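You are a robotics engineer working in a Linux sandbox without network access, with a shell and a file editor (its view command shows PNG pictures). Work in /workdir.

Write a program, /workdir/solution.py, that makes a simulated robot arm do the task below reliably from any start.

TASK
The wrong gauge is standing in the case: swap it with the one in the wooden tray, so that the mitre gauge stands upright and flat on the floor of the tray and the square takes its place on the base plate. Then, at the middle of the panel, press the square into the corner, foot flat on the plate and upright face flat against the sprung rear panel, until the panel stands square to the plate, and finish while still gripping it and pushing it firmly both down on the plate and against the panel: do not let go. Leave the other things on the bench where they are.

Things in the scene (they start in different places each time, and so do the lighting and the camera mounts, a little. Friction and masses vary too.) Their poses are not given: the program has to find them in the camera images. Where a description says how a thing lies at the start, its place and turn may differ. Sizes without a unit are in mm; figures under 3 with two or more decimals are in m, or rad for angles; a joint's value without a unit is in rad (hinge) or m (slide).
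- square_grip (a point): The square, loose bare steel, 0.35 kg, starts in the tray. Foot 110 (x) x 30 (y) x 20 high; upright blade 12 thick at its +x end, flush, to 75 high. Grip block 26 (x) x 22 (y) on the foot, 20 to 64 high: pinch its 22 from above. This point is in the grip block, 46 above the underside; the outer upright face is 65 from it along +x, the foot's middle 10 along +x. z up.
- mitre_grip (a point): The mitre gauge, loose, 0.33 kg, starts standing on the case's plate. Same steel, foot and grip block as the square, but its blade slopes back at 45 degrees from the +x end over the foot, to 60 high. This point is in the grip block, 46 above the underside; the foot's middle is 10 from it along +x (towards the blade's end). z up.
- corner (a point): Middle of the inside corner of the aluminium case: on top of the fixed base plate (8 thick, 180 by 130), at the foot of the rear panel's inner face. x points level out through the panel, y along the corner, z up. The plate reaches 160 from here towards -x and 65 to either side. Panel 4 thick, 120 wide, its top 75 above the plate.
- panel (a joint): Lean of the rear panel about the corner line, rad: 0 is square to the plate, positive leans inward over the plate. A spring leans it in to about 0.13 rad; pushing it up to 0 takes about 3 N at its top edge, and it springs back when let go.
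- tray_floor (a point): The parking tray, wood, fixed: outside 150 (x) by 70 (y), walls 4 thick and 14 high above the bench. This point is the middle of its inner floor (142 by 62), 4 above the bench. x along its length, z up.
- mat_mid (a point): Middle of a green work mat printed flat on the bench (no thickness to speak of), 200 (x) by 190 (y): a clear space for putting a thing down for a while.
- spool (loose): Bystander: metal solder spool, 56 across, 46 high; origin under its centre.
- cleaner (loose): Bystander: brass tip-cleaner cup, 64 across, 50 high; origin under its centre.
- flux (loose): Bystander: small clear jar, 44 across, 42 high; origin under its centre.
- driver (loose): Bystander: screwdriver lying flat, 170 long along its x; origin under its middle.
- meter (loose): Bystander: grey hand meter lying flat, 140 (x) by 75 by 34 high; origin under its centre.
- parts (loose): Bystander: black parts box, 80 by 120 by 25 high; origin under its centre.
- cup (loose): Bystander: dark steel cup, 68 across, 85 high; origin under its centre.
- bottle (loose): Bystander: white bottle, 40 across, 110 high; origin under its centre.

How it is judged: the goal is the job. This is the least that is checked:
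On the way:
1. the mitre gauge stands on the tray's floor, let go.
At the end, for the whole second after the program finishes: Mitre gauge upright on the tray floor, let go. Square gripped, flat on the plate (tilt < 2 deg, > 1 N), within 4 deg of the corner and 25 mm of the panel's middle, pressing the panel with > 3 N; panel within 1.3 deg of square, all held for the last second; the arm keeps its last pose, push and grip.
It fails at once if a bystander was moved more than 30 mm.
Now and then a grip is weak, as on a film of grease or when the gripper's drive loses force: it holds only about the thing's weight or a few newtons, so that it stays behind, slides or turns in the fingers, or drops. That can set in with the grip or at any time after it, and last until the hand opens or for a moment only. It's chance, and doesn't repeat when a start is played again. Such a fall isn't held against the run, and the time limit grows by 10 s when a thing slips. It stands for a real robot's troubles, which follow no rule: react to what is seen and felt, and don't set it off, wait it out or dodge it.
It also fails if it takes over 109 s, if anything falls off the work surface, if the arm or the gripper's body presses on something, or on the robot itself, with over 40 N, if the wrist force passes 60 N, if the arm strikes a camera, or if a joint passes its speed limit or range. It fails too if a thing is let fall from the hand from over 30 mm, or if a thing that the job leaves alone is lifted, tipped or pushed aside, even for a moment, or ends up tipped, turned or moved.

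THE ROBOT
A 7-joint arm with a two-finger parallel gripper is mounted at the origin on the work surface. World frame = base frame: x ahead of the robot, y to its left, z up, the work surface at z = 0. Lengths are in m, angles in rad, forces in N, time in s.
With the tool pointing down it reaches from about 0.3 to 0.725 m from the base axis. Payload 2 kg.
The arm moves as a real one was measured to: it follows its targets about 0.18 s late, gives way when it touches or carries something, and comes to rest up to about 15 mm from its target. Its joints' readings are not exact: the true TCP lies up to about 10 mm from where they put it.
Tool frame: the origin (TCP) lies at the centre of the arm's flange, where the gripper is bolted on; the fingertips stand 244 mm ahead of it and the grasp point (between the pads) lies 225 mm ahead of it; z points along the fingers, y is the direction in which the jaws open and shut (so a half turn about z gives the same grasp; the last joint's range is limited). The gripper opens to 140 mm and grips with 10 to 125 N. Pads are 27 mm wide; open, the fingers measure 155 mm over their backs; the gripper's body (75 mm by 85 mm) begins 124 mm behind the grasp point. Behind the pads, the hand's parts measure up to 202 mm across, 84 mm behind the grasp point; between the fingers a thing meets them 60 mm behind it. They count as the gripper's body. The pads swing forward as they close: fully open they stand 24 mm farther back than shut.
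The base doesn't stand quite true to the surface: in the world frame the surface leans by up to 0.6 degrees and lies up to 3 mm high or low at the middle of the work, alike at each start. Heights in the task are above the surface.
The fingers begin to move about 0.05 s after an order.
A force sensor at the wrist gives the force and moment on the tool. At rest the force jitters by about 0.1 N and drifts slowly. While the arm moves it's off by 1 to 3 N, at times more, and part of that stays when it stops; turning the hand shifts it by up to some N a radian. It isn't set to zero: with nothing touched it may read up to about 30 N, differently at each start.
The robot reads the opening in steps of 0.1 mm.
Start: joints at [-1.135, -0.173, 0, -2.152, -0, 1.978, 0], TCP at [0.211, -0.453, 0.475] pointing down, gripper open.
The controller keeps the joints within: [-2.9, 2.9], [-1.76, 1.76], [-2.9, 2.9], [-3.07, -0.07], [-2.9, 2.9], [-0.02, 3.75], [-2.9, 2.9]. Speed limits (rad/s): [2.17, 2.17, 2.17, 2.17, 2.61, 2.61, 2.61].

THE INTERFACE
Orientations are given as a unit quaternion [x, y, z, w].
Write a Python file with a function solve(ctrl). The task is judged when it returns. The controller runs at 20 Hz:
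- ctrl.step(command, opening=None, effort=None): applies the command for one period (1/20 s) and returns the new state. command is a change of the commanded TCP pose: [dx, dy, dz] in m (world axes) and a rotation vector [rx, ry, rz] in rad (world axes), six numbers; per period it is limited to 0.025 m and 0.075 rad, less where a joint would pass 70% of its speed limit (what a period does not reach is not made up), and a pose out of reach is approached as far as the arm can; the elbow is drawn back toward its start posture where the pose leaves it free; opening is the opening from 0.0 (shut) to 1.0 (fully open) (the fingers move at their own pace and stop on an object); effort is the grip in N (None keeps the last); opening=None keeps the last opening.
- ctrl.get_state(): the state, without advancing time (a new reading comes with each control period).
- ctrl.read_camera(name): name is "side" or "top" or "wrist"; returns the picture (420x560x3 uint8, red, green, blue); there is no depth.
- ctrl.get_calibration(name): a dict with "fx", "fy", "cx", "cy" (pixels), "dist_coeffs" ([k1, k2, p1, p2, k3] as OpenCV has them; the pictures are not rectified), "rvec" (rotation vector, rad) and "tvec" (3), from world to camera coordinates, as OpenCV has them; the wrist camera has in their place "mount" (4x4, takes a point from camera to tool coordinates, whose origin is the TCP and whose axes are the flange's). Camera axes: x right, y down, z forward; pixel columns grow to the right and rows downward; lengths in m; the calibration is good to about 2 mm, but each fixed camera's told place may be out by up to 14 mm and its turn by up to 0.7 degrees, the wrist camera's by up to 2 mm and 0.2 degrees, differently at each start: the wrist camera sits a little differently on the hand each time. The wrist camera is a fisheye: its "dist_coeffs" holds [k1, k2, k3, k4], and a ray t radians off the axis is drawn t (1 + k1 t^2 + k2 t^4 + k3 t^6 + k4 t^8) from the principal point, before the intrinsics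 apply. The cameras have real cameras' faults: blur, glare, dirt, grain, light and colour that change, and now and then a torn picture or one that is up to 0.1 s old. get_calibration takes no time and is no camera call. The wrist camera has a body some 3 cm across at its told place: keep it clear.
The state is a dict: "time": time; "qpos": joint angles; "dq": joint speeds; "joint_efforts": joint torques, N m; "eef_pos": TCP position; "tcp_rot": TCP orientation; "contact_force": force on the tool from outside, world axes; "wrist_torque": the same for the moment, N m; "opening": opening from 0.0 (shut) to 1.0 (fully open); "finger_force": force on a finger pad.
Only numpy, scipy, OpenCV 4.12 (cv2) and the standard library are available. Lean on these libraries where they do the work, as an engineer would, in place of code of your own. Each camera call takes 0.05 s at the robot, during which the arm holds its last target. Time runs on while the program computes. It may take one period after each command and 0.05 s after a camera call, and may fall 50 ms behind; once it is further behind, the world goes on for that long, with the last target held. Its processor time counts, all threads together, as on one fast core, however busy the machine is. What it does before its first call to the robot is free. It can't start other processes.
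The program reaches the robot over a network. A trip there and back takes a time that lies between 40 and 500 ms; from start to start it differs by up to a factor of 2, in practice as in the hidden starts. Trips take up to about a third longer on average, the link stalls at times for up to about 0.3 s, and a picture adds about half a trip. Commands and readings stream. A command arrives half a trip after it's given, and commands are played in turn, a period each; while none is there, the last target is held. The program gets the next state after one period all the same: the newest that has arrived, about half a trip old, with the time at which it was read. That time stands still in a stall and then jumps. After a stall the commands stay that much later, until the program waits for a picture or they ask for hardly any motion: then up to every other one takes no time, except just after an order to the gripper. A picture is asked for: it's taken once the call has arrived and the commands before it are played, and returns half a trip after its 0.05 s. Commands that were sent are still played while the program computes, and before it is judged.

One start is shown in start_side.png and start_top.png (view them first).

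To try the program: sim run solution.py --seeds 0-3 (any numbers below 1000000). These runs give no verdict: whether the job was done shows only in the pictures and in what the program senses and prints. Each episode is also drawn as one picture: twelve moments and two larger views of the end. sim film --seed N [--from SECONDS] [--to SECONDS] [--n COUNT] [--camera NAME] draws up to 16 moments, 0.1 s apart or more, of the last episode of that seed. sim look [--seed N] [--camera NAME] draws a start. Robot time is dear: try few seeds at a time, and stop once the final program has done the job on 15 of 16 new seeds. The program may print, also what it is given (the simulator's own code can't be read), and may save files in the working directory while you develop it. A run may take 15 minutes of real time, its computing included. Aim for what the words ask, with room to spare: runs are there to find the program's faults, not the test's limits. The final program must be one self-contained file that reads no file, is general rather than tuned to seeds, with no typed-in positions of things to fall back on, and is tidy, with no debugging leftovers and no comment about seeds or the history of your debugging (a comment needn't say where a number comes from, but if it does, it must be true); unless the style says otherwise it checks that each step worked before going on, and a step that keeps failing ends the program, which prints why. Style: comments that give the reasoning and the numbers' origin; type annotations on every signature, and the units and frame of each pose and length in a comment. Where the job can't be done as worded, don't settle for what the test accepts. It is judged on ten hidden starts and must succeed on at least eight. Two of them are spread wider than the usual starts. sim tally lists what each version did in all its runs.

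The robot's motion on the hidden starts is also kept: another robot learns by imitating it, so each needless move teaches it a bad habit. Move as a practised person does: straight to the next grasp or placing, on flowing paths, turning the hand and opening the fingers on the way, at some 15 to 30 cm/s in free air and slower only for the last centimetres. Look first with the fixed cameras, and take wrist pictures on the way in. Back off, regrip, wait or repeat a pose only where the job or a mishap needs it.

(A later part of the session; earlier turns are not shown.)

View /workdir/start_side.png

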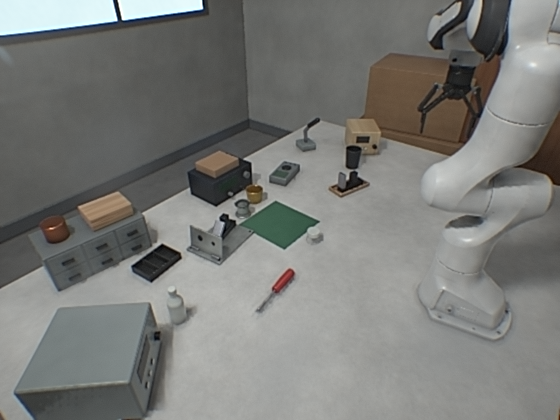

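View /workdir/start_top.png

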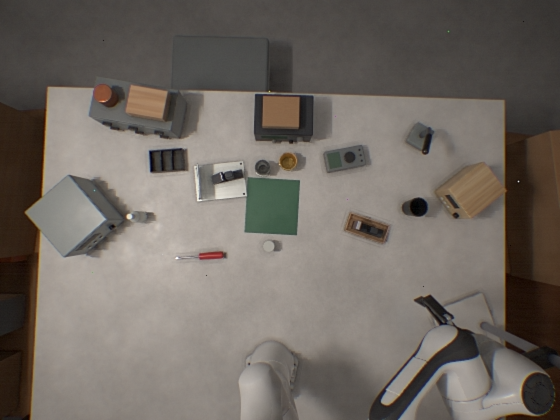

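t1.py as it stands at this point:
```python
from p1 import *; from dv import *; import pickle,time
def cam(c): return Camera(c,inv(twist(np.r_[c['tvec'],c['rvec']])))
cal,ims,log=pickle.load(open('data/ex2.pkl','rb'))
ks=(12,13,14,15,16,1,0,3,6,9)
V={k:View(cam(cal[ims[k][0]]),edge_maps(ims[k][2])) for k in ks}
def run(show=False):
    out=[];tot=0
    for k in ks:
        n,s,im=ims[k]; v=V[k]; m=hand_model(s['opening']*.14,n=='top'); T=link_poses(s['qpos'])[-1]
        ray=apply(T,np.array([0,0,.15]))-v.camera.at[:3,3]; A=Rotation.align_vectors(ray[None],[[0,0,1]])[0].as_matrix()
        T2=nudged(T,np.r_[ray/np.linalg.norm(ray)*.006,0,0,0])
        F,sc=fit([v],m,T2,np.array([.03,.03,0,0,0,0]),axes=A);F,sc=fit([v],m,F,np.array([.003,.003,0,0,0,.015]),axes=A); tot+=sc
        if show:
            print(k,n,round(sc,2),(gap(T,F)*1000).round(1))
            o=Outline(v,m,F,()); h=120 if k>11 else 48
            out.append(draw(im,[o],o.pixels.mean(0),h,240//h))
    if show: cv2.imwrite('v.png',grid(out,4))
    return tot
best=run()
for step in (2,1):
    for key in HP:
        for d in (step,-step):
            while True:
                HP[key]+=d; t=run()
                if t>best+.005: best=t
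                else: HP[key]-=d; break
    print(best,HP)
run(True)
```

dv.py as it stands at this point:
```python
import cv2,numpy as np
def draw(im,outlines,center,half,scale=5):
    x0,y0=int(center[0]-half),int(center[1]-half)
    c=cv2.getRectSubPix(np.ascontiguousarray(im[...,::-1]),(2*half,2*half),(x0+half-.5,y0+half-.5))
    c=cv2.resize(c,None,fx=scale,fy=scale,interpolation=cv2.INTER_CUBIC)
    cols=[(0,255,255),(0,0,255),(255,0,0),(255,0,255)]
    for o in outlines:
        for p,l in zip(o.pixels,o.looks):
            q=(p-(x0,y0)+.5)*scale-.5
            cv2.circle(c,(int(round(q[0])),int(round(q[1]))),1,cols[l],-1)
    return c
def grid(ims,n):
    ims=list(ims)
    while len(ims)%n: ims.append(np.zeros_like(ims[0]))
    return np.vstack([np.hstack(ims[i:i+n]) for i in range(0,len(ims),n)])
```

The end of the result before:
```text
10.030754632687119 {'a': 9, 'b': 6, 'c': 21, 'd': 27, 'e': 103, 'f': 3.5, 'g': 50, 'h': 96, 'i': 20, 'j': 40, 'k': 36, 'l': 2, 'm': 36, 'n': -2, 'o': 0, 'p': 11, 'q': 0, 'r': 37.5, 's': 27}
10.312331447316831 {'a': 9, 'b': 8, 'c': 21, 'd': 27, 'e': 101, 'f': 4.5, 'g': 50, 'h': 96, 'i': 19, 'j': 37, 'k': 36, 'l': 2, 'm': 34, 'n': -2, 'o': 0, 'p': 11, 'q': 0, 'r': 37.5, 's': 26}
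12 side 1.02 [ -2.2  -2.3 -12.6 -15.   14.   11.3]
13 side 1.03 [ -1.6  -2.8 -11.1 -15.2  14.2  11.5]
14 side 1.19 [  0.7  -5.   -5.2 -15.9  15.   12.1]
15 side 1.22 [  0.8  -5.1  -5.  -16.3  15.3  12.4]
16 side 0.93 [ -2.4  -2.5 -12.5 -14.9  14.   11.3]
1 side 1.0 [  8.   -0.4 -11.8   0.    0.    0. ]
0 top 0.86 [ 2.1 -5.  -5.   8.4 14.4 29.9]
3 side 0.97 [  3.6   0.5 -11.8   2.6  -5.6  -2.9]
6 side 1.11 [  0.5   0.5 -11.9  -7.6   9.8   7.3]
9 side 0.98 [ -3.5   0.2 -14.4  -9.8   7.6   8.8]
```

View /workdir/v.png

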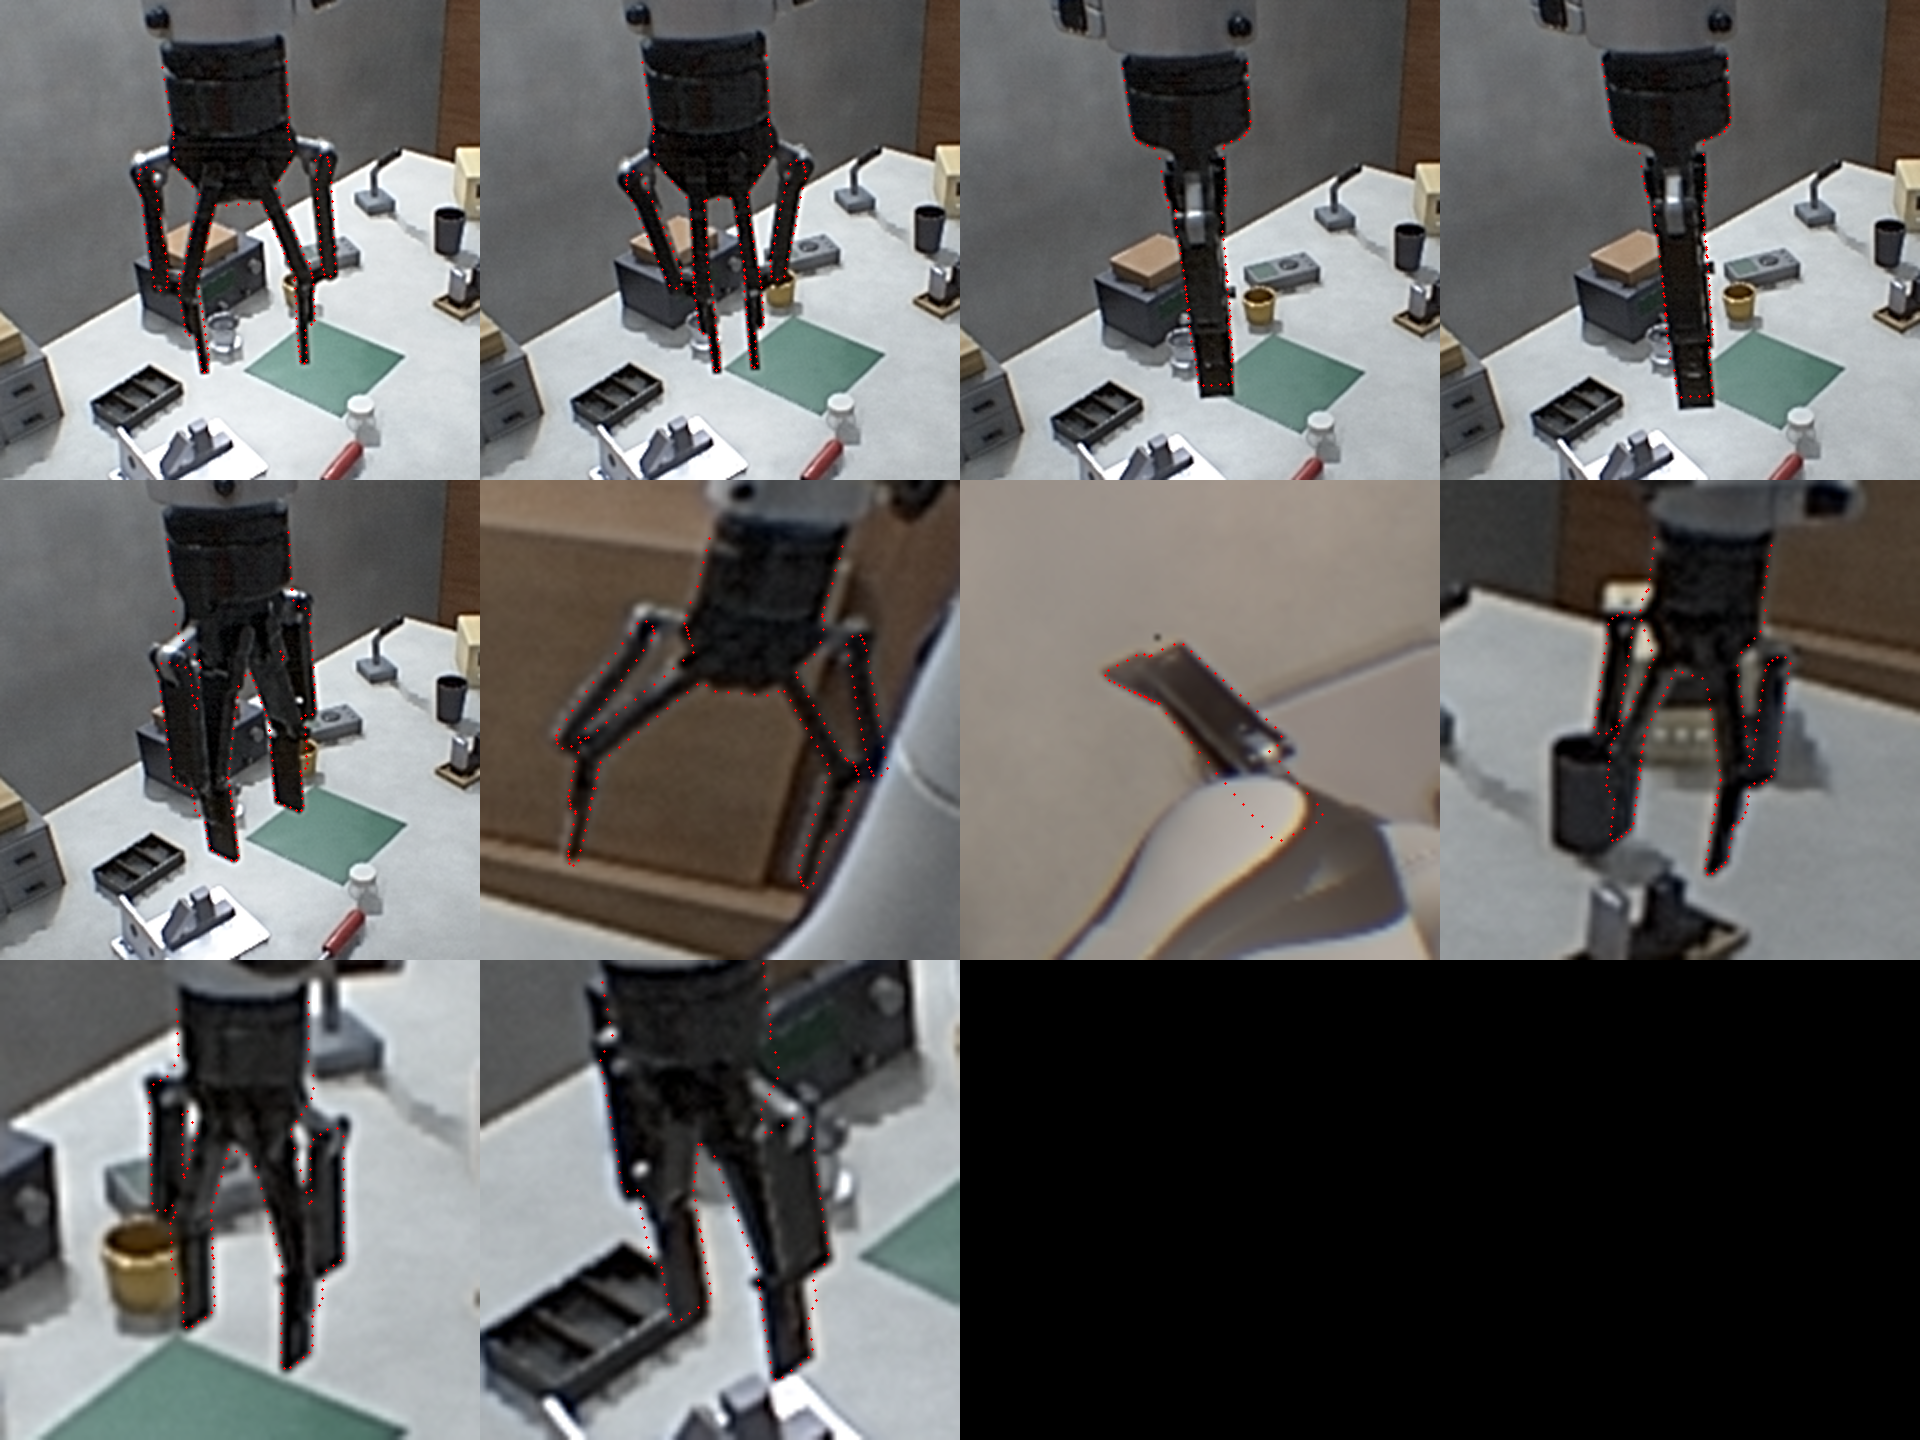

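```bash
cd /workdir; sed -i "s/^HP=dict.*/HP=dict(a=9,b=9,c=23,d=29,e=102,f=5.5,g=43,h=96,i=19,j=38,k=36,l=2,m=34,n=-2,o=0,p=10,q=0,r=37.5,s=27)/" p1.py; OMP_NUM_THREADS=1 python t1.py
cat > p2.py <<'E'


# ------------------------------------------------------------------------------ scene
SEEN = 0.45  # score from which a fit counts as having found its thing


class Scene:
    """Where things are, with the errors of the cameras, the joint readings and the bench.

    As told, cameras and arm disagree by up to 3 cm. So every sighting of a thing or of the
    hand is kept as a few pixels, and one least-squares fit reconciles them all."""
    CAMERAS = ("top", "side")
    # Spread (m, rad) of the unknowns, about half of the bounds that the task states: each
    # camera's place and turn, the joints' zeros, the bench's height and its two slopes.
    SPREAD = np.r_[([0.007] * 3 + [0.006] * 3) * 2, [0.004] * 7, 0.002, 0.006, 0.006]
    JOINTS = slice(12, 19)
    BENCH = slice(19, 22)
    MIDDLE = 0.5  # m, world x of the middle of the work, where the bench's height is reckoned

    def __init__(self, calibrations: dict[str, dict[str, Any]]) -> None:
        self.told = {name: Camera(c, inv(twist(np.r_[c["tvec"], c["rvec"]]))) for name, c in calibrations.items()}
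        self.values = np.zeros(len(self.SPREAD))  # the errors, then world x, y and yaw of each thing
        self.names: list[str] = []
        self.sightings: list[Callable[[Array], Array]] = []  # each gives its misfit in standard errors

    def camera(self, name: str, values: Array | None = None) -> Camera:
        """A camera with its pose corrected."""
        values = self.values if values is None else values
        first = 6 * self.CAMERAS.index(name)
        return Camera(self.told[name].lens, nudged(self.told[name].at, values[first:first + 6]))

    def on_bench(self, x: float, y: float, yaw: float, height: float, values: Array | None = None) -> Array:
        """World pose (m, rad) that stands square on the leaning bench, height above it."""
        level, slope_x, slope_y = (self.values if values is None else values)[self.BENCH]
        z = level + slope_x * (x - self.MIDDLE) + slope_y * y + height
        return nudged(pose(x, y, z, yaw), np.array([0, 0, 0, slope_y, -slope_x, 0]))

    def start_pose(self, name: str, values: Array | None = None) -> Array:
        """World pose of a thing as it stood at the start."""
        values = self.values if values is None else values
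        first = len(self.SPREAD) + 3 * self.names.index(name)
        return self.on_bench(*values[first:first + 3], HEIGHT[name], values)

    def add(self, name: str, at: Array) -> None:
        """Take a thing into the fit, starting from this world pose."""
        self.names.append(name)
        self.values = np.r_[self.values, at[:2, 3], heading(at)]

    def note(self, camera: str, points: Array, seen_at: Array, pose_of: Callable[[Array], Array], error: float) -> None:
        """Keep the pixels (good to error) of a body's points, which the camera saw at world pose seen_at."""
        pixels = self.camera(camera).project(apply(seen_at, points))
        self.sightings.append(lambda values: (
            self.camera(camera, values).project(apply(pose_of(values), points)) - pixels).ravel() / error)

    def sight_thing(self, name: str, camera: str, maps: list[Array], span: Array, others: Sequence[Placed] = ()) -> float:
        """Look for a thing near its place in one picture and note it; returns the score."""
        view, model = View(self.camera(camera), maps), MODELS[name]
        at, score = fit([view], model, self.start_pose(name), span, others)
        length = Outline(view, model, at, others).length
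        if score > SEEN:
            middle, half = model.corners.mean(axis=0), np.ptp(model.corners, axis=0) / 3
            points = middle + half * np.array([(1, 1, 0), (1, -1, 0), (-1, 1, 0), (-1, -1, 0)])
            # Half a pixel for a clear outline of 150 pixels; more for a short or faint one.
            error = 0.5 * np.sqrt(max(1.0, 150 / length)) / min(1.0, score) ** 2
            self.note(camera, points, at, lambda values: self.start_pose(name, values), error)
        DBG.append((name, camera, score, Outline(view, model, at, others)))
        return score

    def sight_hand(self, camera: str, maps: list[Array], joints: Array, opening: float, reach: float) -> bool:
        """Look for the hand (joint readings in rad, opening in m) within reach (m) of its place, and note it."""
        one_finger = camera == "top"  # from above, the arm in its start posture hides all the rest
        view, model = View(self.camera(camera), maps), hand_model(opening, one_finger)

        def tool(values: Array) -> Array:
            return link_poses(joints + values[self.JOINTS])[-1]

        middle = model.points.mean(axis=0)
        sight = apply(tool(self.values), middle) - view.camera.at[:3, 3]
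        axes = Rotation.align_vectors(sight[None], [[0, 0, 1]])[0].as_matrix()  # depth cannot be seen
        at, score = fit([view], model, tool(self.values), np.array([reach, reach, 0, 0, 0, 0]), axes=axes)
        at, score = fit([view], model, at, np.array([3 * MM, 3 * MM, 0, 0, 0, 0.015]), axes=axes)
        if score > SEEN:
            self.note(camera, middle[None], at, tool, 0.5)
        DBG.append(("hand", camera, score, Outline(view, model, at, ())))
        return score > SEEN

    def reconcile(self) -> None:
        """Fit all unknowns to all sightings; a stray sighting gets little say."""
        # The things' own places are free: their spread of 1 m or rad only keeps the fit regular.
        spread = np.r_[self.SPREAD, np.ones(3 * len(self.names))]
        expected = np.r_[0 * self.SPREAD, self.values[len(self.SPREAD):]]

        def misfit(values: Array) -> Array:
            return np.concatenate([sighting(values) for sighting in self.sightings])

        # The errors are small enough for one linearisation a call.
        now = misfit(self.values)
        slopes = np.array([misfit(self.values + 1e-6 * unit) - now for unit in np.eye(len(spread))]).T / 1e-6
        slopes = np.vstack([slopes, np.diag(1 / spread)])
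        now = np.r_[now, (self.values - expected) / spread]
        self.values = self.values + least_squares(
            lambda change: now + slopes @ change, np.linalg.lstsq(slopes, -now)[0], lambda change: slopes.copy(),
            loss="soft_l1", f_scale=2.0, x_scale=spread.clip(max=0.01), max_nfev=15).x

    def best_of(self, name: str, maps: dict[str, list[Array]], guesses: Iterable[Array], span: Array,
                others: Sequence[Placed] = ()) -> tuple[Array, float]:
        """Fit a thing from each guessed world pose; returns the best pose and its score."""
        views = [View(self.camera(camera), maps[camera]) for camera in maps]
        fits = sorted((fit(views, MODELS[name], guess, span, others) for guess in guesses), key=lambda found: -found[1])
        LOG.append((name, [(round(f[1], 2), round(heading(f[0]), 1)) for f in fits[:4]]))
        return fits[0]

    def survey(self, images: dict[str, Array], joints: Array, opening: float) -> None:
        """Find everything in the first pictures (joint readings in rad, opening in m), or fail."""
        maps = {camera: edge_maps(image) for camera, image in images.items()}
        plan = PlanView(images["top"], self.camera("top"), 8 * MM)
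        near = level_span(6 * MM, 0.05)

        def enter(name: str, found: tuple[Array, float], side_span: Array, others: Sequence[Placed] = ()) -> None:
            if found[1] < SEEN:
                raise Failure(f"the {name} is not to be seen (score {found[1]:.2f})")
            self.add(name, found[0])
            self.sight_thing(name, "top", maps["top"], near, others)
            self.sight_thing(name, "side", maps["side"], side_span, others)

        # The mat, the tray and the hand stand out by colour, and bring the cameras into agreement.
        for camera in self.CAMERAS:
            self.sight_hand(camera, maps[camera], joints, opening, 0.04)
        for name, size, look in (("mat", (0.2, 0.19), GREEN), ("tray", (0.15, 0.07), WOOD)):
            guesses = [self.on_bench(*place, HEIGHT[name]) for place in plan.rectangles(size, look, 3)]
            enter(name, self.best_of(name, {"top": maps["top"]}, guesses, level_span(8 * MM, 0.08)), level_span(0.06, 0.04))
        self.reconcile()

        # Grey on grey, the case needs both pictures to tell it from other oblongs, and its front from its back.
        plan = PlanView(images["top"], self.camera("top"), 8 * MM)
        guesses = [self.on_bench(x, y, yaw + flip, HEIGHT["case"]) @ pose(70 * MM)
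                   for x, y, yaw in plan.rectangles((0.18, 0.13), PLAIN, 6) for flip in (0, np.pi)]
        enter("case", self.best_of("case", maps, guesses, level_span(8 * MM, 0.06)), near)

        tray, case = self.start_pose("tray"), self.start_pose("case")
        guesses = [tray @ pose(yaw=flip) @ pose(-10 * MM) for flip in (0, np.pi)]
        enter("square", self.best_of("square", maps, guesses, level_span(16 * MM, 0.3)), near)
        panel = [(MODELS["case"], case)]
        guesses = [case @ pose(-90 * MM, yaw=yaw + flip) @ pose(-10 * MM) for yaw in (-0.5, -0.25, 0, 0.25, 0.5) for flip in (0, np.pi)]
        enter("mitre", self.best_of("mitre", maps, guesses, level_span(40 * MM, 0.14), panel), near, panel)
        self.reconcile()

DBG=[];LOG=[]
E
cat > t3.py <<'E'
import sys,pickle,time
exec(open('p1.py').read()+open('p2.py').read()); from dv import *
np.set_printoptions(precision=1,suppress=True,linewidth=200)
rows=[]
for sd in range(32):
    s,cal,im=pickle.load(open(f'data/probe_{sd}.pkl','rb')); DBG.clear();LOG.clear()
    sc=Scene({n:cal[n] for n in ('top','side')}); t=time.process_time()
    try: sc.survey(im,s['qpos'],.14)
    except Failure as e: print(sd,e,LOG); continue
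    t=time.process_time()-t
    print(sd,'%.2f'%t,' '.join('%s:%.2f/%.1f'%(d[0][:2]+d[1][0],d[2],0) for d in DBG).replace('/0.0',''),'| res',np.array([np.abs(f(sc.values)).max() for f in sc.sightings]),'prior %.1f'%np.abs(sc.values[:22]/sc.SPREAD).max())
    print('    ',[(l[0],l[1][:3]) for l in LOG[1:]])
    T={n:sc.start_pose(n) for n in sc.names}
    a=inv(T['tray'])@T['square'];b=inv(T['case'])@T['mitre']
    print('    sq',(a@pose(.01))[:2,3]*1e3,round(heading(a),2),'mi',b[:2,3]*1e3,round(heading(b),2),'case',T['case'][:2,3]*1e3,round(heading(T['case']),2),'tray',T['tray'][:2,3]*1e3)
    for names in (('tray','square'),('case','mitre')):
        for c in ('top','side'):
            o=[d[3] for d in DBG if d[0] in names and d[1]==c]
            rows.append(draw(im[c],o,o[0].pixels.mean(0),40,3))
for k in range(2): cv2.imwrite(f'v{k}.png',grid(rows[64*k:64*k+64],8))
E
OMP_NUM_THREADS=1 python t3.py | sed 's/np.float64//g'
```

```text
10.393646378203602 {'a': 9, 'b': 7, 'c': 23, 'd': 25, 'e': 102, 'f': 3.5, 'g': 41, 'h': 94, 'i': 19, 'j': 36, 'k': 34, 'l': 0, 'm': 34, 'n': -4, 'o': 0, 'p': 10, 'q': 0, 'r': 37.5, 's': 27}
10.678298146257717 {'a': 11, 'b': 9, 'c': 22, 'd': 25, 'e': 101, 'f': 3.5, 'g': 40, 'h': 94, 'i': 20, 'j': 36, 'k': 34, 'l': -1, 'm': 34, 'n': -4, 'o': 0, 'p': 10, 'q': 0, 'r': 36.5, 's': 26}
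12 side 1.07 [ -2.6  -2.4 -13.  -12.6  11.8   9.5]
13 side 1.03 [ -2.1  -2.3 -12.4 -15.4  14.4  11.6]
14 side 1.3 [ -2.7  -2.  -13.5 -16.   15.   12.2]
15 side 1.29 [ -2.6  -2.  -13.3 -16.6  15.6  12.7]
16 side 0.93 [ -2.8  -2.1 -13.4 -14.5  13.5  10.9]
1 side 1.01 [  7.2  -0.4 -12.3   0.8  -3.7  -1.3]
0 top 0.85 [-0.2 -6.2 -3.8  7.6 13.  26.9]
3 side 1.0 [  3.1   0.9 -12.9   3.1  -6.5  -3.4]
6 side 1.17 [ -0.3   0.4 -12.7  -4.8   6.1   4.6]
9 side 1.04 [ -4.2   0.4 -15.4  -9.2   7.1   8.3]
0 1.23 hat:0.86 has:1.08 mat:0.57 mas:0.63 trt:1.15 trs:0.89 cat:0.74 cas:0.92 sqt:0.80 sqs:0.89 mit:0.94 mis:0.97 | res [0.1 0.5 0.4 0.6 0.4 0.9 0.2 0.2 0.6 0.6 0.1 0.2] prior 1.6
     [('tray', [(1.15, 1.7), (0.58, 1.7), (0.53, 3.1)]), ('case', [(0.77, 1.3), (0.67, 1.3), (0.56, -1.9)]), ('square', [(0.8, 1.8), (0.62, -1.4)]), ('mitre', [(0.93, 1.5), (0.92, 1.5), (0.77, 1.6)])]
    sq [6.  4.3] 0.04 mi [-114.5    6.9] 0.19 case [574.3 243.9] 1.28 tray [ 479.6 -120.8]
1 1.16 hat:0.85 has:1.24 mat:0.98 mas:0.99 trt:1.17 trs:1.02 cat:0.84 cas:1.04 sqt:0.79 sqs:0.88 mit:0.99 mis:0.59 | res [0.6 0.8 0.4 0.5 0.4 0.5 0.7 0.8 0.6 0.4 0.1 0.3] prior 1.5
     [('tray', [(1.17, 1.5), (0.76, 1.8), (0.71, 1.5)]), ('case', [(0.87, 1.9), (0.65, 1.5), (0.63, -1.3)]), ('square', [(0.86, 1.5), (0.6, -1.7)]), ('mitre', [(0.91, 1.7), (0.9, 1.7), (0.74, -1.5)])]
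    sq [-4.6  3.7] -0.02 mi [-92.9  -3.9] -0.17 case [ 574.5 -248.2] 1.84 tray [559.7 344.3]
2 1.23 hat:0.71 has:1.18 mat:1.12 mas:0.94 trt:1.24 trs:0.92 cat:0.79 cas:1.01 sqt:0.83 sqs:0.88 mit:0.89 mis:0.73 | res [0.3 0.7 0.6 0.7 0.4 0.7 1.1 0.6 0.3 0.5 0.8 1.1] prior 1.3
     [('tray', [(1.24, 1.3), (0.66, 1.2), (0.66, 1.3)]), ('case', [(0.85, 1.3), (0.68, 1.6), (0.62, -0.0)]), ('square', [(0.87, 1.3), (0.69, -1.9)]), ('mitre', [(0.76, 1.6), (0.73, 1.6), (0.73, 1.5)])]
    sq [2.  1.2] -0.0 mi [-92.4  -5.9] 0.22 case [409.5 378.2] 1.33 tray [ 527.4 -239.2]
3 the mitre is not to be seen (score 0.25) [('mat', [(0.96, 0.1), (0.42, 0.1), (0.2, 0.0)]), ('tray', [(1.09, 1.3), (0.67, 1.3), (0.49, 2.0)]), ('case', [(0.74, 1.7), (0.62, 0.1), (0.62, -1.5), (0.59, -3.0)]), ('square', [(0.78, 1.3), (0.47, -1.8)]), ('mitre', [(0.25, -1.8), (0.25, -1.6), (0.24, -1.3), (0.23, 1.4)])]
4 1.19 hat:0.81 has:0.99 mat:1.04 mas:0.90 trt:1.17 trs:0.82 cat:0.84 cas:0.66 sqt:0.52 sqs:0.84 mit:1.00 mis:0.87 | res [0.4 0.5 0.5 0.8 0.2 0.3 0.8 0.9 0.1 0.2 0.6 0.7] prior 1.1
     [('tray', [(1.17, 1.3), (0.63, 1.3), (0.6, 1.3)]), ('case', [(0.66, 1.3), (0.66, 1.3), (0.64, 1.7)]), ('square', [(0.71, 1.4), (0.45, -2.1)]), ('mitre', [(0.79, 1.6), (0.77, 1.5), (0.75, 1.6)])]
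    sq [-1.3  3.4] 0.02 mi [-88.2  15.5] 0.24 case [527.7 371.5] 1.32 tray [ 506.5 -170.1]
5 the mitre is not to be seen (score 0.36) [('mat', [(1.0, 3.1), (0.42, 3.1), (0.24, 3.1)]), ('tray', [(0.98, 1.2), (0.79, 1.7), (0.55, 1.8)]), ('case', [(0.74, 1.5), (0.64, -1.6), (0.6, 3.1), (0.59, -0.1)]), ('square', [(0.81, 1.2), (0.54, -1.9)]), ('mitre', [(0.36, -1.9), (0.31, -1.9), (0.27, -1.8), (0.23, -1.4)])]
6 the mitre is not to be seen (score 0.36) [('mat', [(1.05, 3.1), (0.47, 3.1), (0.42, 1.5)]), ('tray', [(1.15, 1.5), (0.57, 1.4), (0.56, 1.5)]), ('case', [(0.63, 1.5), (0.6, 3.1), (0.57, -0.1), (0.55, -1.6)]), ('square', [(0.63, 1.4), (0.35, -1.9)]), ('mitre', [(0.36, -1.7), (0.35, -1.6), (0.23, -1.8), (0.23, 1.6)])]
7 1.22 hat:0.71 has:1.01 mat:0.95 mas:1.05 trt:1.09 trs:0.98 cat:0.76 cas:0.86 sqt:0.60 sqs:0.82 mit:1.02 mis:0.63 | res [0.2 0.2 0.4 0.4 0.3 0.2 0.6 0.8 0.3 0.2 0.  0.2] prior 0.7
     [('tray', [(1.09, 1.8), (0.62, 1.8), (0.58, 1.8)]), ('case', [(0.8, 1.4), (0.79, 1.5), (0.68, -1.6)]), ('square', [(0.72, 1.8), (0.44, -1.4)]), ('mitre', [(0.91, 1.7), (0.87, 1.7), (0.82, 1.6)])]
    sq [ 2.  -3.1] -0.02 mi [-103.6   -3.3] 0.24 case [ 562.8 -252.1] 1.42 tray [473.2 247.5]
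8 1.23 hat:0.95 has:1.15 mat:0.75 mas:0.62 trt:1.19 trs:0.75 cat:0.90 cas:0.61 sqt:0.74 sqs:0.84 mit:0.93 mis:0.75 | res [0.3 0.3 0.2 0.2 0.3 0.8 0.3 0.8 0.2 0.4 0.4 0.8] prior 1.2
     [('tray', [(1.19, 1.5), (0.67, 1.5), (0.59, 1.5)]), ('case', [(0.74, 1.7), (0.53, 1.5), (0.5, -0.1)]), ('square', [(0.77, 1.5), (0.43, -1.7)]), ('mitre', [(0.85, 1.6), (0.85, 1.6), (0.72, -1.5)])]
    sq [-2.5 -2.5] -0.02 mi [-104.7   11.7] -0.14 case [496.8 228.1] 1.76 tray [ 512.5 -314.2]
9 the mitre is not to be seen (score 0.32) [('mat', [(1.09, 0.1), (0.49, 0.1), (0.39, 1.6)]), ('tray', [(1.04, 1.9), (0.64, 1.7), (0.62, 1.8)]), ('case', [(0.75, 1.6), (0.65, -1.5), (0.63, 0.1), (0.59, -3.1)]), ('square', [(0.9, 1.8), (0.55, -1.3)]), ('mitre', [(0.32, -1.7), (0.26, -1.9), (0.25, 1.5), (0.25, -1.3)])]
10 1.21 hat:0.95 has:1.26 mat:1.00 mas:0.87 trt:1.18 trs:0.76 cat:0.66 cas:1.09 sqt:0.51 sqs:0.75 mit:0.95 mis:0.80 | res [0.1 0.4 0.4 0.7 0.1 0.2 0.4 0.3 0.5 0.4 0.5 0.7] prior 1.1
     [('tray', [(1.18, 1.8), (0.71, 1.8), (0.64, 1.8)]), ('case', [(0.89, 1.4), (0.75, 1.6), (0.64, -1.8)]), ('square', [(0.6, 1.8), (0.39, -1.3)]), ('mitre', [(0.86, 1.2), (0.85, 1.2), (0.7, 1.1)])]
    sq [4.3 3.1] 0.01 mi [-93.9  11.9] -0.18 case [654.8 254.6] 1.36 tray [ 539.2 -344.3]
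11 1.19 hat:0.67 has:1.14 mat:0.76 mas:0.76 trt:1.11 trs:0.82 cat:0.68 cas:0.67 sqt:0.69 sqs:0.76 mit:0.79 mis:0.73 | res [0.4 0.6 0.4 0.4 0.2 0.3 0.4 0.4 0.2 0.4 0.3 0.4] prior 1.9
     [('tray', [(1.11, 1.3), (0.57, 1.3), (0.44, 1.0)]), ('case', [(0.67, 1.3), (0.52, -0.1), (0.5, -1.6)]), ('square', [(0.72, 1.3), (0.41, -1.8)]), ('mitre', [(0.77, 1.4), (0.77, 1.4), (0.56, 1.2)])]
    sq [ 0.  -0.9] 0.02 mi [-104.8  -17.8] 0.11 case [501.4 218.8] 1.29 tray [ 424.9 -329.7]
12 1.21 hat:0.75 has:0.76 mat:1.07 mas:0.94 trt:1.10 trs:0.97 cat:0.91 cas:0.73 sqt:0.77 sqs:0.85 mit:0.95 mis:0.87 | res [0.5 0.5 0.4 0.5 0.5 0.6 0.4 0.8 0.5 0.3 0.3 0.5] prior 1.5
     [('tray', [(1.1, 1.3), (0.6, 1.3), (0.57, 1.7)]), ('case', [(0.77, 1.4), (0.7, 1.3), (0.68, 1.7)]), ('square', [(0.81, 1.3), (0.58, -1.8)]), ('mitre', [(0.89, 1.4), (0.87, 1.4), (0.81, 1.3)])]
    sq [ 5.5 -4.4] -0.06 mi [-104.3    0. ] 0.03 case [ 516.8 -166. ] 1.38 tray [494.4 226.5]
13 the mitre is not to be seen (score 0.29) [('mat', [(1.0, 0.1), (0.51, 0.0), (0.46, 0.1)]), ('tray', [(0.96, 1.2), (0.55, 1.2), (0.45, 0.9)]), ('case', [(0.73, 1.6), (0.61, -1.5), (0.58, -3.1), (0.56, 0.1)]), ('square', [(0.8, 1.2), (0.55, -1.9)]), ('mitre', [(0.29, -1.7), (0.28, -1.3), (0.25, -1.7), (0.22, 1.4)])]
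14 1.21 hat:0.88 has:0.91 mat:0.88 mas:0.65 trt:1.08 trs:0.88 cat:0.79 cas:0.96 sqt:0.59 sqs:0.65 mit:0.96 mis:0.49 | res [0.7 0.4 0.1 0.3 0.2 0.3 0.6 0.5 0.3 0.3 0.  0.2] prior 1.3
     [('tray', [(1.08, 1.7), (0.54, 1.7), (0.46, 2.9)]), ('case', [(0.84, 1.8), (0.73, 1.7), (0.63, -1.3)]), ('square', [(0.62, 1.7), (0.5, -1.4)]), ('mitre', [(0.85, 1.7), (0.84, 1.7), (0.69, -1.5)])]
    sq [4.  3.4] -0.01 mi [-92.5  -5.1] -0.13 case [ 456.2 -222.3] 1.8 tray [526.7 328.4]
15 1.23 hat:0.73 has:0.83 mat:1.04 mas:0.67 trt:1.18 trs:0.81 cat:0.67 cas:0.96 sqt:0.50 sqs:0.70 mit:1.09 mis:0.79 | res [0.4 0.5 0.1 0.4 0.2 0.5 1.3 0.7 0.2 0.1 0.5 1.2] prior 0.8
     [('tray', [(1.18, 1.5), (0.67, 1.5), (0.64, 1.4)]), ('case', [(0.76, 1.3), (0.58, 1.7), (0.51, 0.1)]), ('square', [(0.62, 1.5), (0.4, -1.7)]), ('mitre', [(0.95, 1.2), (0.93, 1.2), (0.81, 1.3)])]
    sq [4.7 2.9] 0.02 mi [-84.7 -18. ] -0.05 case [486.1 269.3] 1.29 tray [ 428.4 -224. ]
16 1.25 hat:0.92 has:1.03 mat:1.08 mas:1.01 trt:1.09 trs:0.80 cat:0.85 cas:0.81 sqt:0.83 sqs:0.84 mit:1.10 mis:0.89 | res [0.4 0.5 0.5 1.3 0.4 0.6 0.5 0.7 0.5 0.4 0.2 0.4] prior 1.3
     [('tray', [(1.09, 1.8), (0.58, 1.6), (0.55, 1.8)]), ('case', [(0.84, 1.5), (0.67, 1.5), (0.6, -1.6)]), ('square', [(0.84, 1.8), (0.57, -1.4)]), ('mitre', [(1.05, 1.6), (1.04, 1.6), (0.87, -1.6)])]
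    sq [ 3.7 -3. ] -0.03 mi [-94.3  17.6] 0.09 case [ 544.1 -158.3] 1.48 tray [436.  159.7]
17 1.24 hat:1.03 has:1.01 mat:1.01 mas:0.99 trt:1.20 trs:0.89 cat:0.83 cas:1.10 sqt:0.83 sqs:0.93 mit:0.88 mis:0.92 | res [0.3 0.4 0.6 1.2 0.4 0.7 0.5 0.4 0.3 0.5 0.8 0.5] prior 1.0
     [('tray', [(1.2, 1.6), (0.78, 1.6), (0.58, 1.6)]), ('case', [(0.93, 1.5), (0.72, 1.6), (0.62, -0.0)]), ('square', [(0.88, 1.6), (0.49, -1.6)]), ('mitre', [(0.88, 1.5), (0.81, 1.5), (0.79, -1.6)])]
    sq [-6.7 -2.6] -0.03 mi [-85.7  11.4] 0.04 case [525.3 325.7] 1.49 tray [ 483.1 -227.5]
18 the mitre is not to be seen (score 0.27) [('mat', [(1.01, 0.0), (0.42, 0.0), (0.3, 0.1)]), ('tray', [(1.09, 1.6), (0.61, 1.7), (0.54, 1.6)]), ('case', [(0.75, 1.6), (0.64, -1.5), (0.62, 0.0), (0.59, -3.1)]), ('square', [(0.74, 1.7), (0.46, -1.5)]), ('mitre', [(0.27, -1.8), (0.26, -1.7), (0.25, -1.8), (0.23, 1.4)])]
19 1.25 hat:0.89 has:1.00 mat:1.05 mas:0.90 trt:1.12 trs:1.02 cat:0.96 cas:0.69 sqt:0.94 sqs:0.82 mit:1.13 mis:0.96 | res [0.6 0.5 0.6 0.8 0.2 0.3 0.4 1.1 0.4 0.5 0.3 0.4] prior 1.4
     [('tray', [(1.12, 1.6), (0.59, 1.6), (0.56, -0.0)]), ('case', [(0.8, 1.3), (0.69, 1.5), (0.6, -1.7)]), ('square', [(0.87, 1.6), (0.66, -1.5)]), ('mitre', [(1.08, 1.3), (1.01, 1.3), (0.98, 1.3)])]
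    sq [5.7 4.4] -0.01 mi [-95.1   9.5] -0.02 case [ 412.1 -161.3] 1.32 tray [564.8 183.9]
20 1.25 hat:0.89 has:1.18 mat:0.97 mas:0.95 trt:1.18 trs:0.88 cat:0.90 cas:0.60 sqt:0.82 sqs:0.84 mit:0.70 mis:0.72 | res [0.4 0.4 0.3 0.8 0.1 0.2 0.3 1.  0.3 0.3 0.2 0.3] prior 1.1
     [('tray', [(1.18, 1.9), (0.63, 1.6), (0.6, 1.9)]), ('case', [(0.74, 1.6), (0.65, 1.6), (0.59, 0.0)]), ('square', [(0.84, 1.9), (0.57, -1.2)]), ('mitre', [(0.73, 1.7), (0.73, 1.7), (0.59, 2.0)])]
    sq [0.2 0.9] -0.01 mi [-109.5  -16. ] 0.16 case [ 621.9 -126.1] 1.58 tray [456.  162.6]
21 1.29 hat:0.85 has:1.00 mat:0.92 mas:0.73 trt:1.18 trs:0.85 cat:0.73 cas:0.86 sqt:0.48 sqs:0.83 mit:0.94 mis:0.74 | res [0.1 0.5 0.3 0.8 0.1 0.4 0.4 0.3 0.3 0.2 0.1 0.2] prior 1.6
     [('tray', [(1.18, 1.3), (0.62, 1.3), (0.58, 1.7)]), ('case', [(0.79, 1.3), (0.77, 1.3), (0.55, -1.8)]), ('square', [(0.67, 1.3), (0.41, -1.8)]), ('mitre', [(0.82, 1.2), (0.82, 1.2), (0.71, 1.1)])]
    sq [ 1.9 -2.2] 0.01 mi [-108.5   16.8] -0.16 case [603.2 204.7] 1.33 tray [ 509.3 -192.3]
22 the mitre is not to be seen (score 0.35) [('mat', [(1.0, 3.1), (0.5, 3.1), (0.33, 1.5)]), ('tray', [(1.0, 1.8), (0.64, 1.8), (0.55, 3.1)]), ('case', [(0.72, 1.5), (0.71, 1.7), (0.68, -1.6), (0.61, 3.1)]), ('square', [(0.68, 1.8), (0.45, -1.4)]), ('mitre', [(0.35, -1.8), (0.31, -1.8), (0.26, -1.9), (0.2, 1.2)])]
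23 1.25 hat:0.77 has:0.93 mat:1.00 mas:0.75 trt:1.19 trs:0.82 cat:0.83 cas:0.91 sqt:0.60 sqs:0.76 mit:1.07 mis:0.84 | res [0.2 0.4 0.2 0.6 0.3 0.7 0.9 0.5 0.2 0.3 0.7 1. ] prior 1.4
     [('tray', [(1.19, 1.4), (0.68, 1.4), (0.58, 1.4)]), ('case', [(0.85, 1.3), (0.78, 1.3), (0.66, 1.6)]), ('square', [(0.68, 1.3), (0.34, -1.7)]), ('mitre', [(0.87, 1.4), (0.85, 1.4), (0.84, 1.3)])]
    sq [-2.1 -1. ] -0.05 mi [-100.8   -6.4] 0.03 case [564.2 382.8] 1.34 tray [ 445.6 -320.5]
24 1.23 hat:0.80 has:1.21 mat:0.91 mas:0.78 trt:0.99 trs:0.95 cat:0.75 cas:0.65 sqt:0.90 sqs:0.84 mit:0.75 mis:0.75 | res [0.1 0.5 0.3 0.5 0.5 0.5 0.3 0.6 0.3 0.2 0.2 0.4] prior 1.2
     [('tray', [(0.99, 1.3), (0.69, 1.3), (0.57, 1.3)]), ('case', [(0.7, 1.6), (0.68, 1.6), (0.62, 3.1)]), ('square', [(0.88, 1.3), (0.66, -1.8)]), ('mitre', [(0.74, 1.4), (0.74, 1.4), (0.64, 1.3)])]
    sq [7.1 2.4] 0.03 mi [-111.9   12.1] -0.15 case [ 613.8 -102.5] 1.55 tray [598.9 275.2]
25 1.24 hat:0.85 has:0.87 mat:1.08 mas:0.67 trt:1.11 trs:0.86 cat:0.75 cas:0.97 sqt:0.55 sqs:0.79 mit:1.13 mis:0.67 | res [0.2 0.3 0.4 0.3 0.3 0.3 1.  0.4 0.2 0.2 0.5 1.2] prior 1.8
     [('tray', [(1.11, 1.8), (0.73, 1.8), (0.54, 1.8)]), ('case', [(0.78, 1.5), (0.67, 1.5), (0.54, -1.6)]), ('square', [(0.69, 1.8), (0.44, -1.4)]), ('mitre', [(0.84, 1.6), (0.76, 1.6), (0.73, -1.6)])]
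    sq [-5.4  3.4] -0.0 mi [-89.  -13.8] 0.07 case [435.8 314. ] 1.5 tray [ 566.6 -220.2]
26 1.21 hat:0.92 has:1.19 mat:1.01 mas:1.02 trt:1.21 trs:0.80 cat:0.95 cas:1.22 sqt:0.57 sqs:0.74 mit:1.08 mis:0.82 | res [0.1 0.7 0.4 0.8 0.2 0.6 0.8 0.6 0.2 0.3 0.4 0.5] prior 1.4
     [('tray', [(1.21, 1.3), (0.68, 1.7), (0.6, 1.3)]), ('case', [(1.03, 1.7), (0.7, 1.7), (0.66, -1.4)]), ('square', [(0.66, 1.4), (0.39, -1.8)]), ('mitre', [(0.86, 1.7), (0.85, 1.7), (0.81, -1.4)])]
    sq [-6.   0.3] 0.05 mi [-99.5 -11.7] 0.02 case [450.6 401.4] 1.7 tray [ 637.6 -282.1]
27 1.21 hat:0.71 has:0.98 mat:1.07 mas:0.95 trt:1.01 trs:0.78 cat:0.92 cas:0.95 sqt:0.35 sqs:0.63 mit:0.78 mis:0.51 | res [0.2 0.5 0.5 0.9 0.4 0.5 0.4 0.5 0.  0.1 0.2] prior 0.9
     [('tray', [(1.01, 1.4), (0.52, 1.4), (0.49, 2.1)]), ('case', [(0.94, 1.5), (0.75, 1.7), (0.68, -1.5)]), ('square', [(0.53, 1.4), (0.35, -1.7)]), ('mitre', [(0.73, 1.6), (0.71, 1.6), (0.63, -1.6)])]
    sq [9.9 1. ] 0.02 mi [-87.5 -11.3] 0.14 case [ 514.8 -183.6] 1.48 tray [568.3 292.8]
28 1.26 hat:0.86 has:0.86 mat:0.96 mas:0.36 trt:1.08 trs:0.76 cat:0.71 cas:0.90 sqt:0.70 sqs:0.69 mit:0.99 mis:0.80 | res [0.3 0.4 0.1 0.1 0.3 1.5 0.8 0.1 0.1 0.6 0.9] prior 0.9
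     [('tray', [(1.08, 1.9), (0.61, 1.5), (0.58, 1.9)]), ('case', [(0.75, 1.3), (0.56, -1.8), (0.51, 1.5)]), ('square', [(0.71, 1.9), (0.43, -1.2)]), ('mitre', [(0.9, 1.1), (0.89, 1.1), (0.7, -2.0)])]
    sq [ 2.1 -2.1] 0.03 mi [-113.    22.1] -0.14 case [499.5 249.6] 1.29 tray [ 460.8 -166.3]
29 the mitre is not to be seen (score 0.29) [('mat', [(0.96, 3.1), (0.44, 3.1), (0.19, 0.1)]), ('tray', [(1.12, 1.5), (0.58, 1.5), (0.55, 1.6)]), ('case', [(0.68, 1.5), (0.61, -1.6), (0.58, -0.0), (0.56, 3.1)]), ('square', [(0.63, 1.6), (0.34, -1.6)]), ('mitre', [(0.29, -1.5), (0.26, -1.7), (0.25, -1.8), (0.23, -1.9)])]
30 1.22 hat:0.81 has:0.84 mat:1.00 mas:0.96 trt:1.21 trs:0.84 cat:0.77 cas:1.04 sqt:0.56 sqs:0.81 mit:1.07 mis:0.94 | res [0.2 0.5 0.6 0.8 0.3 0.8 1.4 0.6 0.1 0.1 0.4 0.2] prior 1.3
     [('tray', [(1.21, 1.3), (0.7, 1.3), (0.68, 1.3)]), ('case', [(0.84, 1.6), (0.68, 1.6), (0.59, 0.0)]), ('square', [(0.71, 1.3), (0.48, -1.8)]), ('mitre', [(0.98, 1.7), (0.97, 1.7), (0.81, -1.5)])]
    sq [-1.5 -1.8] 0.02 mi [-100.8   -2.1] 0.07 case [568.8 423.9] 1.63 tray [ 538.5 -235.8]
31 1.21 hat:0.74 has:1.13 mat:0.98 mas:1.06 trt:1.17 trs:0.94 cat:0.65 cas:0.81 sqt:0.75 sqs:0.67 mit:1.04 mis:0.67 | res [0.3 0.6 0.4 0.5 0.2 0.3 0.7 0.6 0.4 0.5 0.1 0.3] prior 1.4
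     [('tray', [(1.17, 1.3), (0.6, 1.3), (0.58, 1.4)]), ('case', [(0.69, 1.6), (0.62, 1.6), (0.55, -1.6)]), ('square', [(0.68, 1.4), (0.48, -1.7)]), ('mitre', [(0.94, 1.5), (0.93, 1.5), (0.74, -1.7)])]
    sq [-2.6  2.4] 0.03 mi [-106.1    1.8] -0.12 case [ 524.5 -173. ] 1.57 tray [516.8 251.8]
```

View /workdir/v0.png

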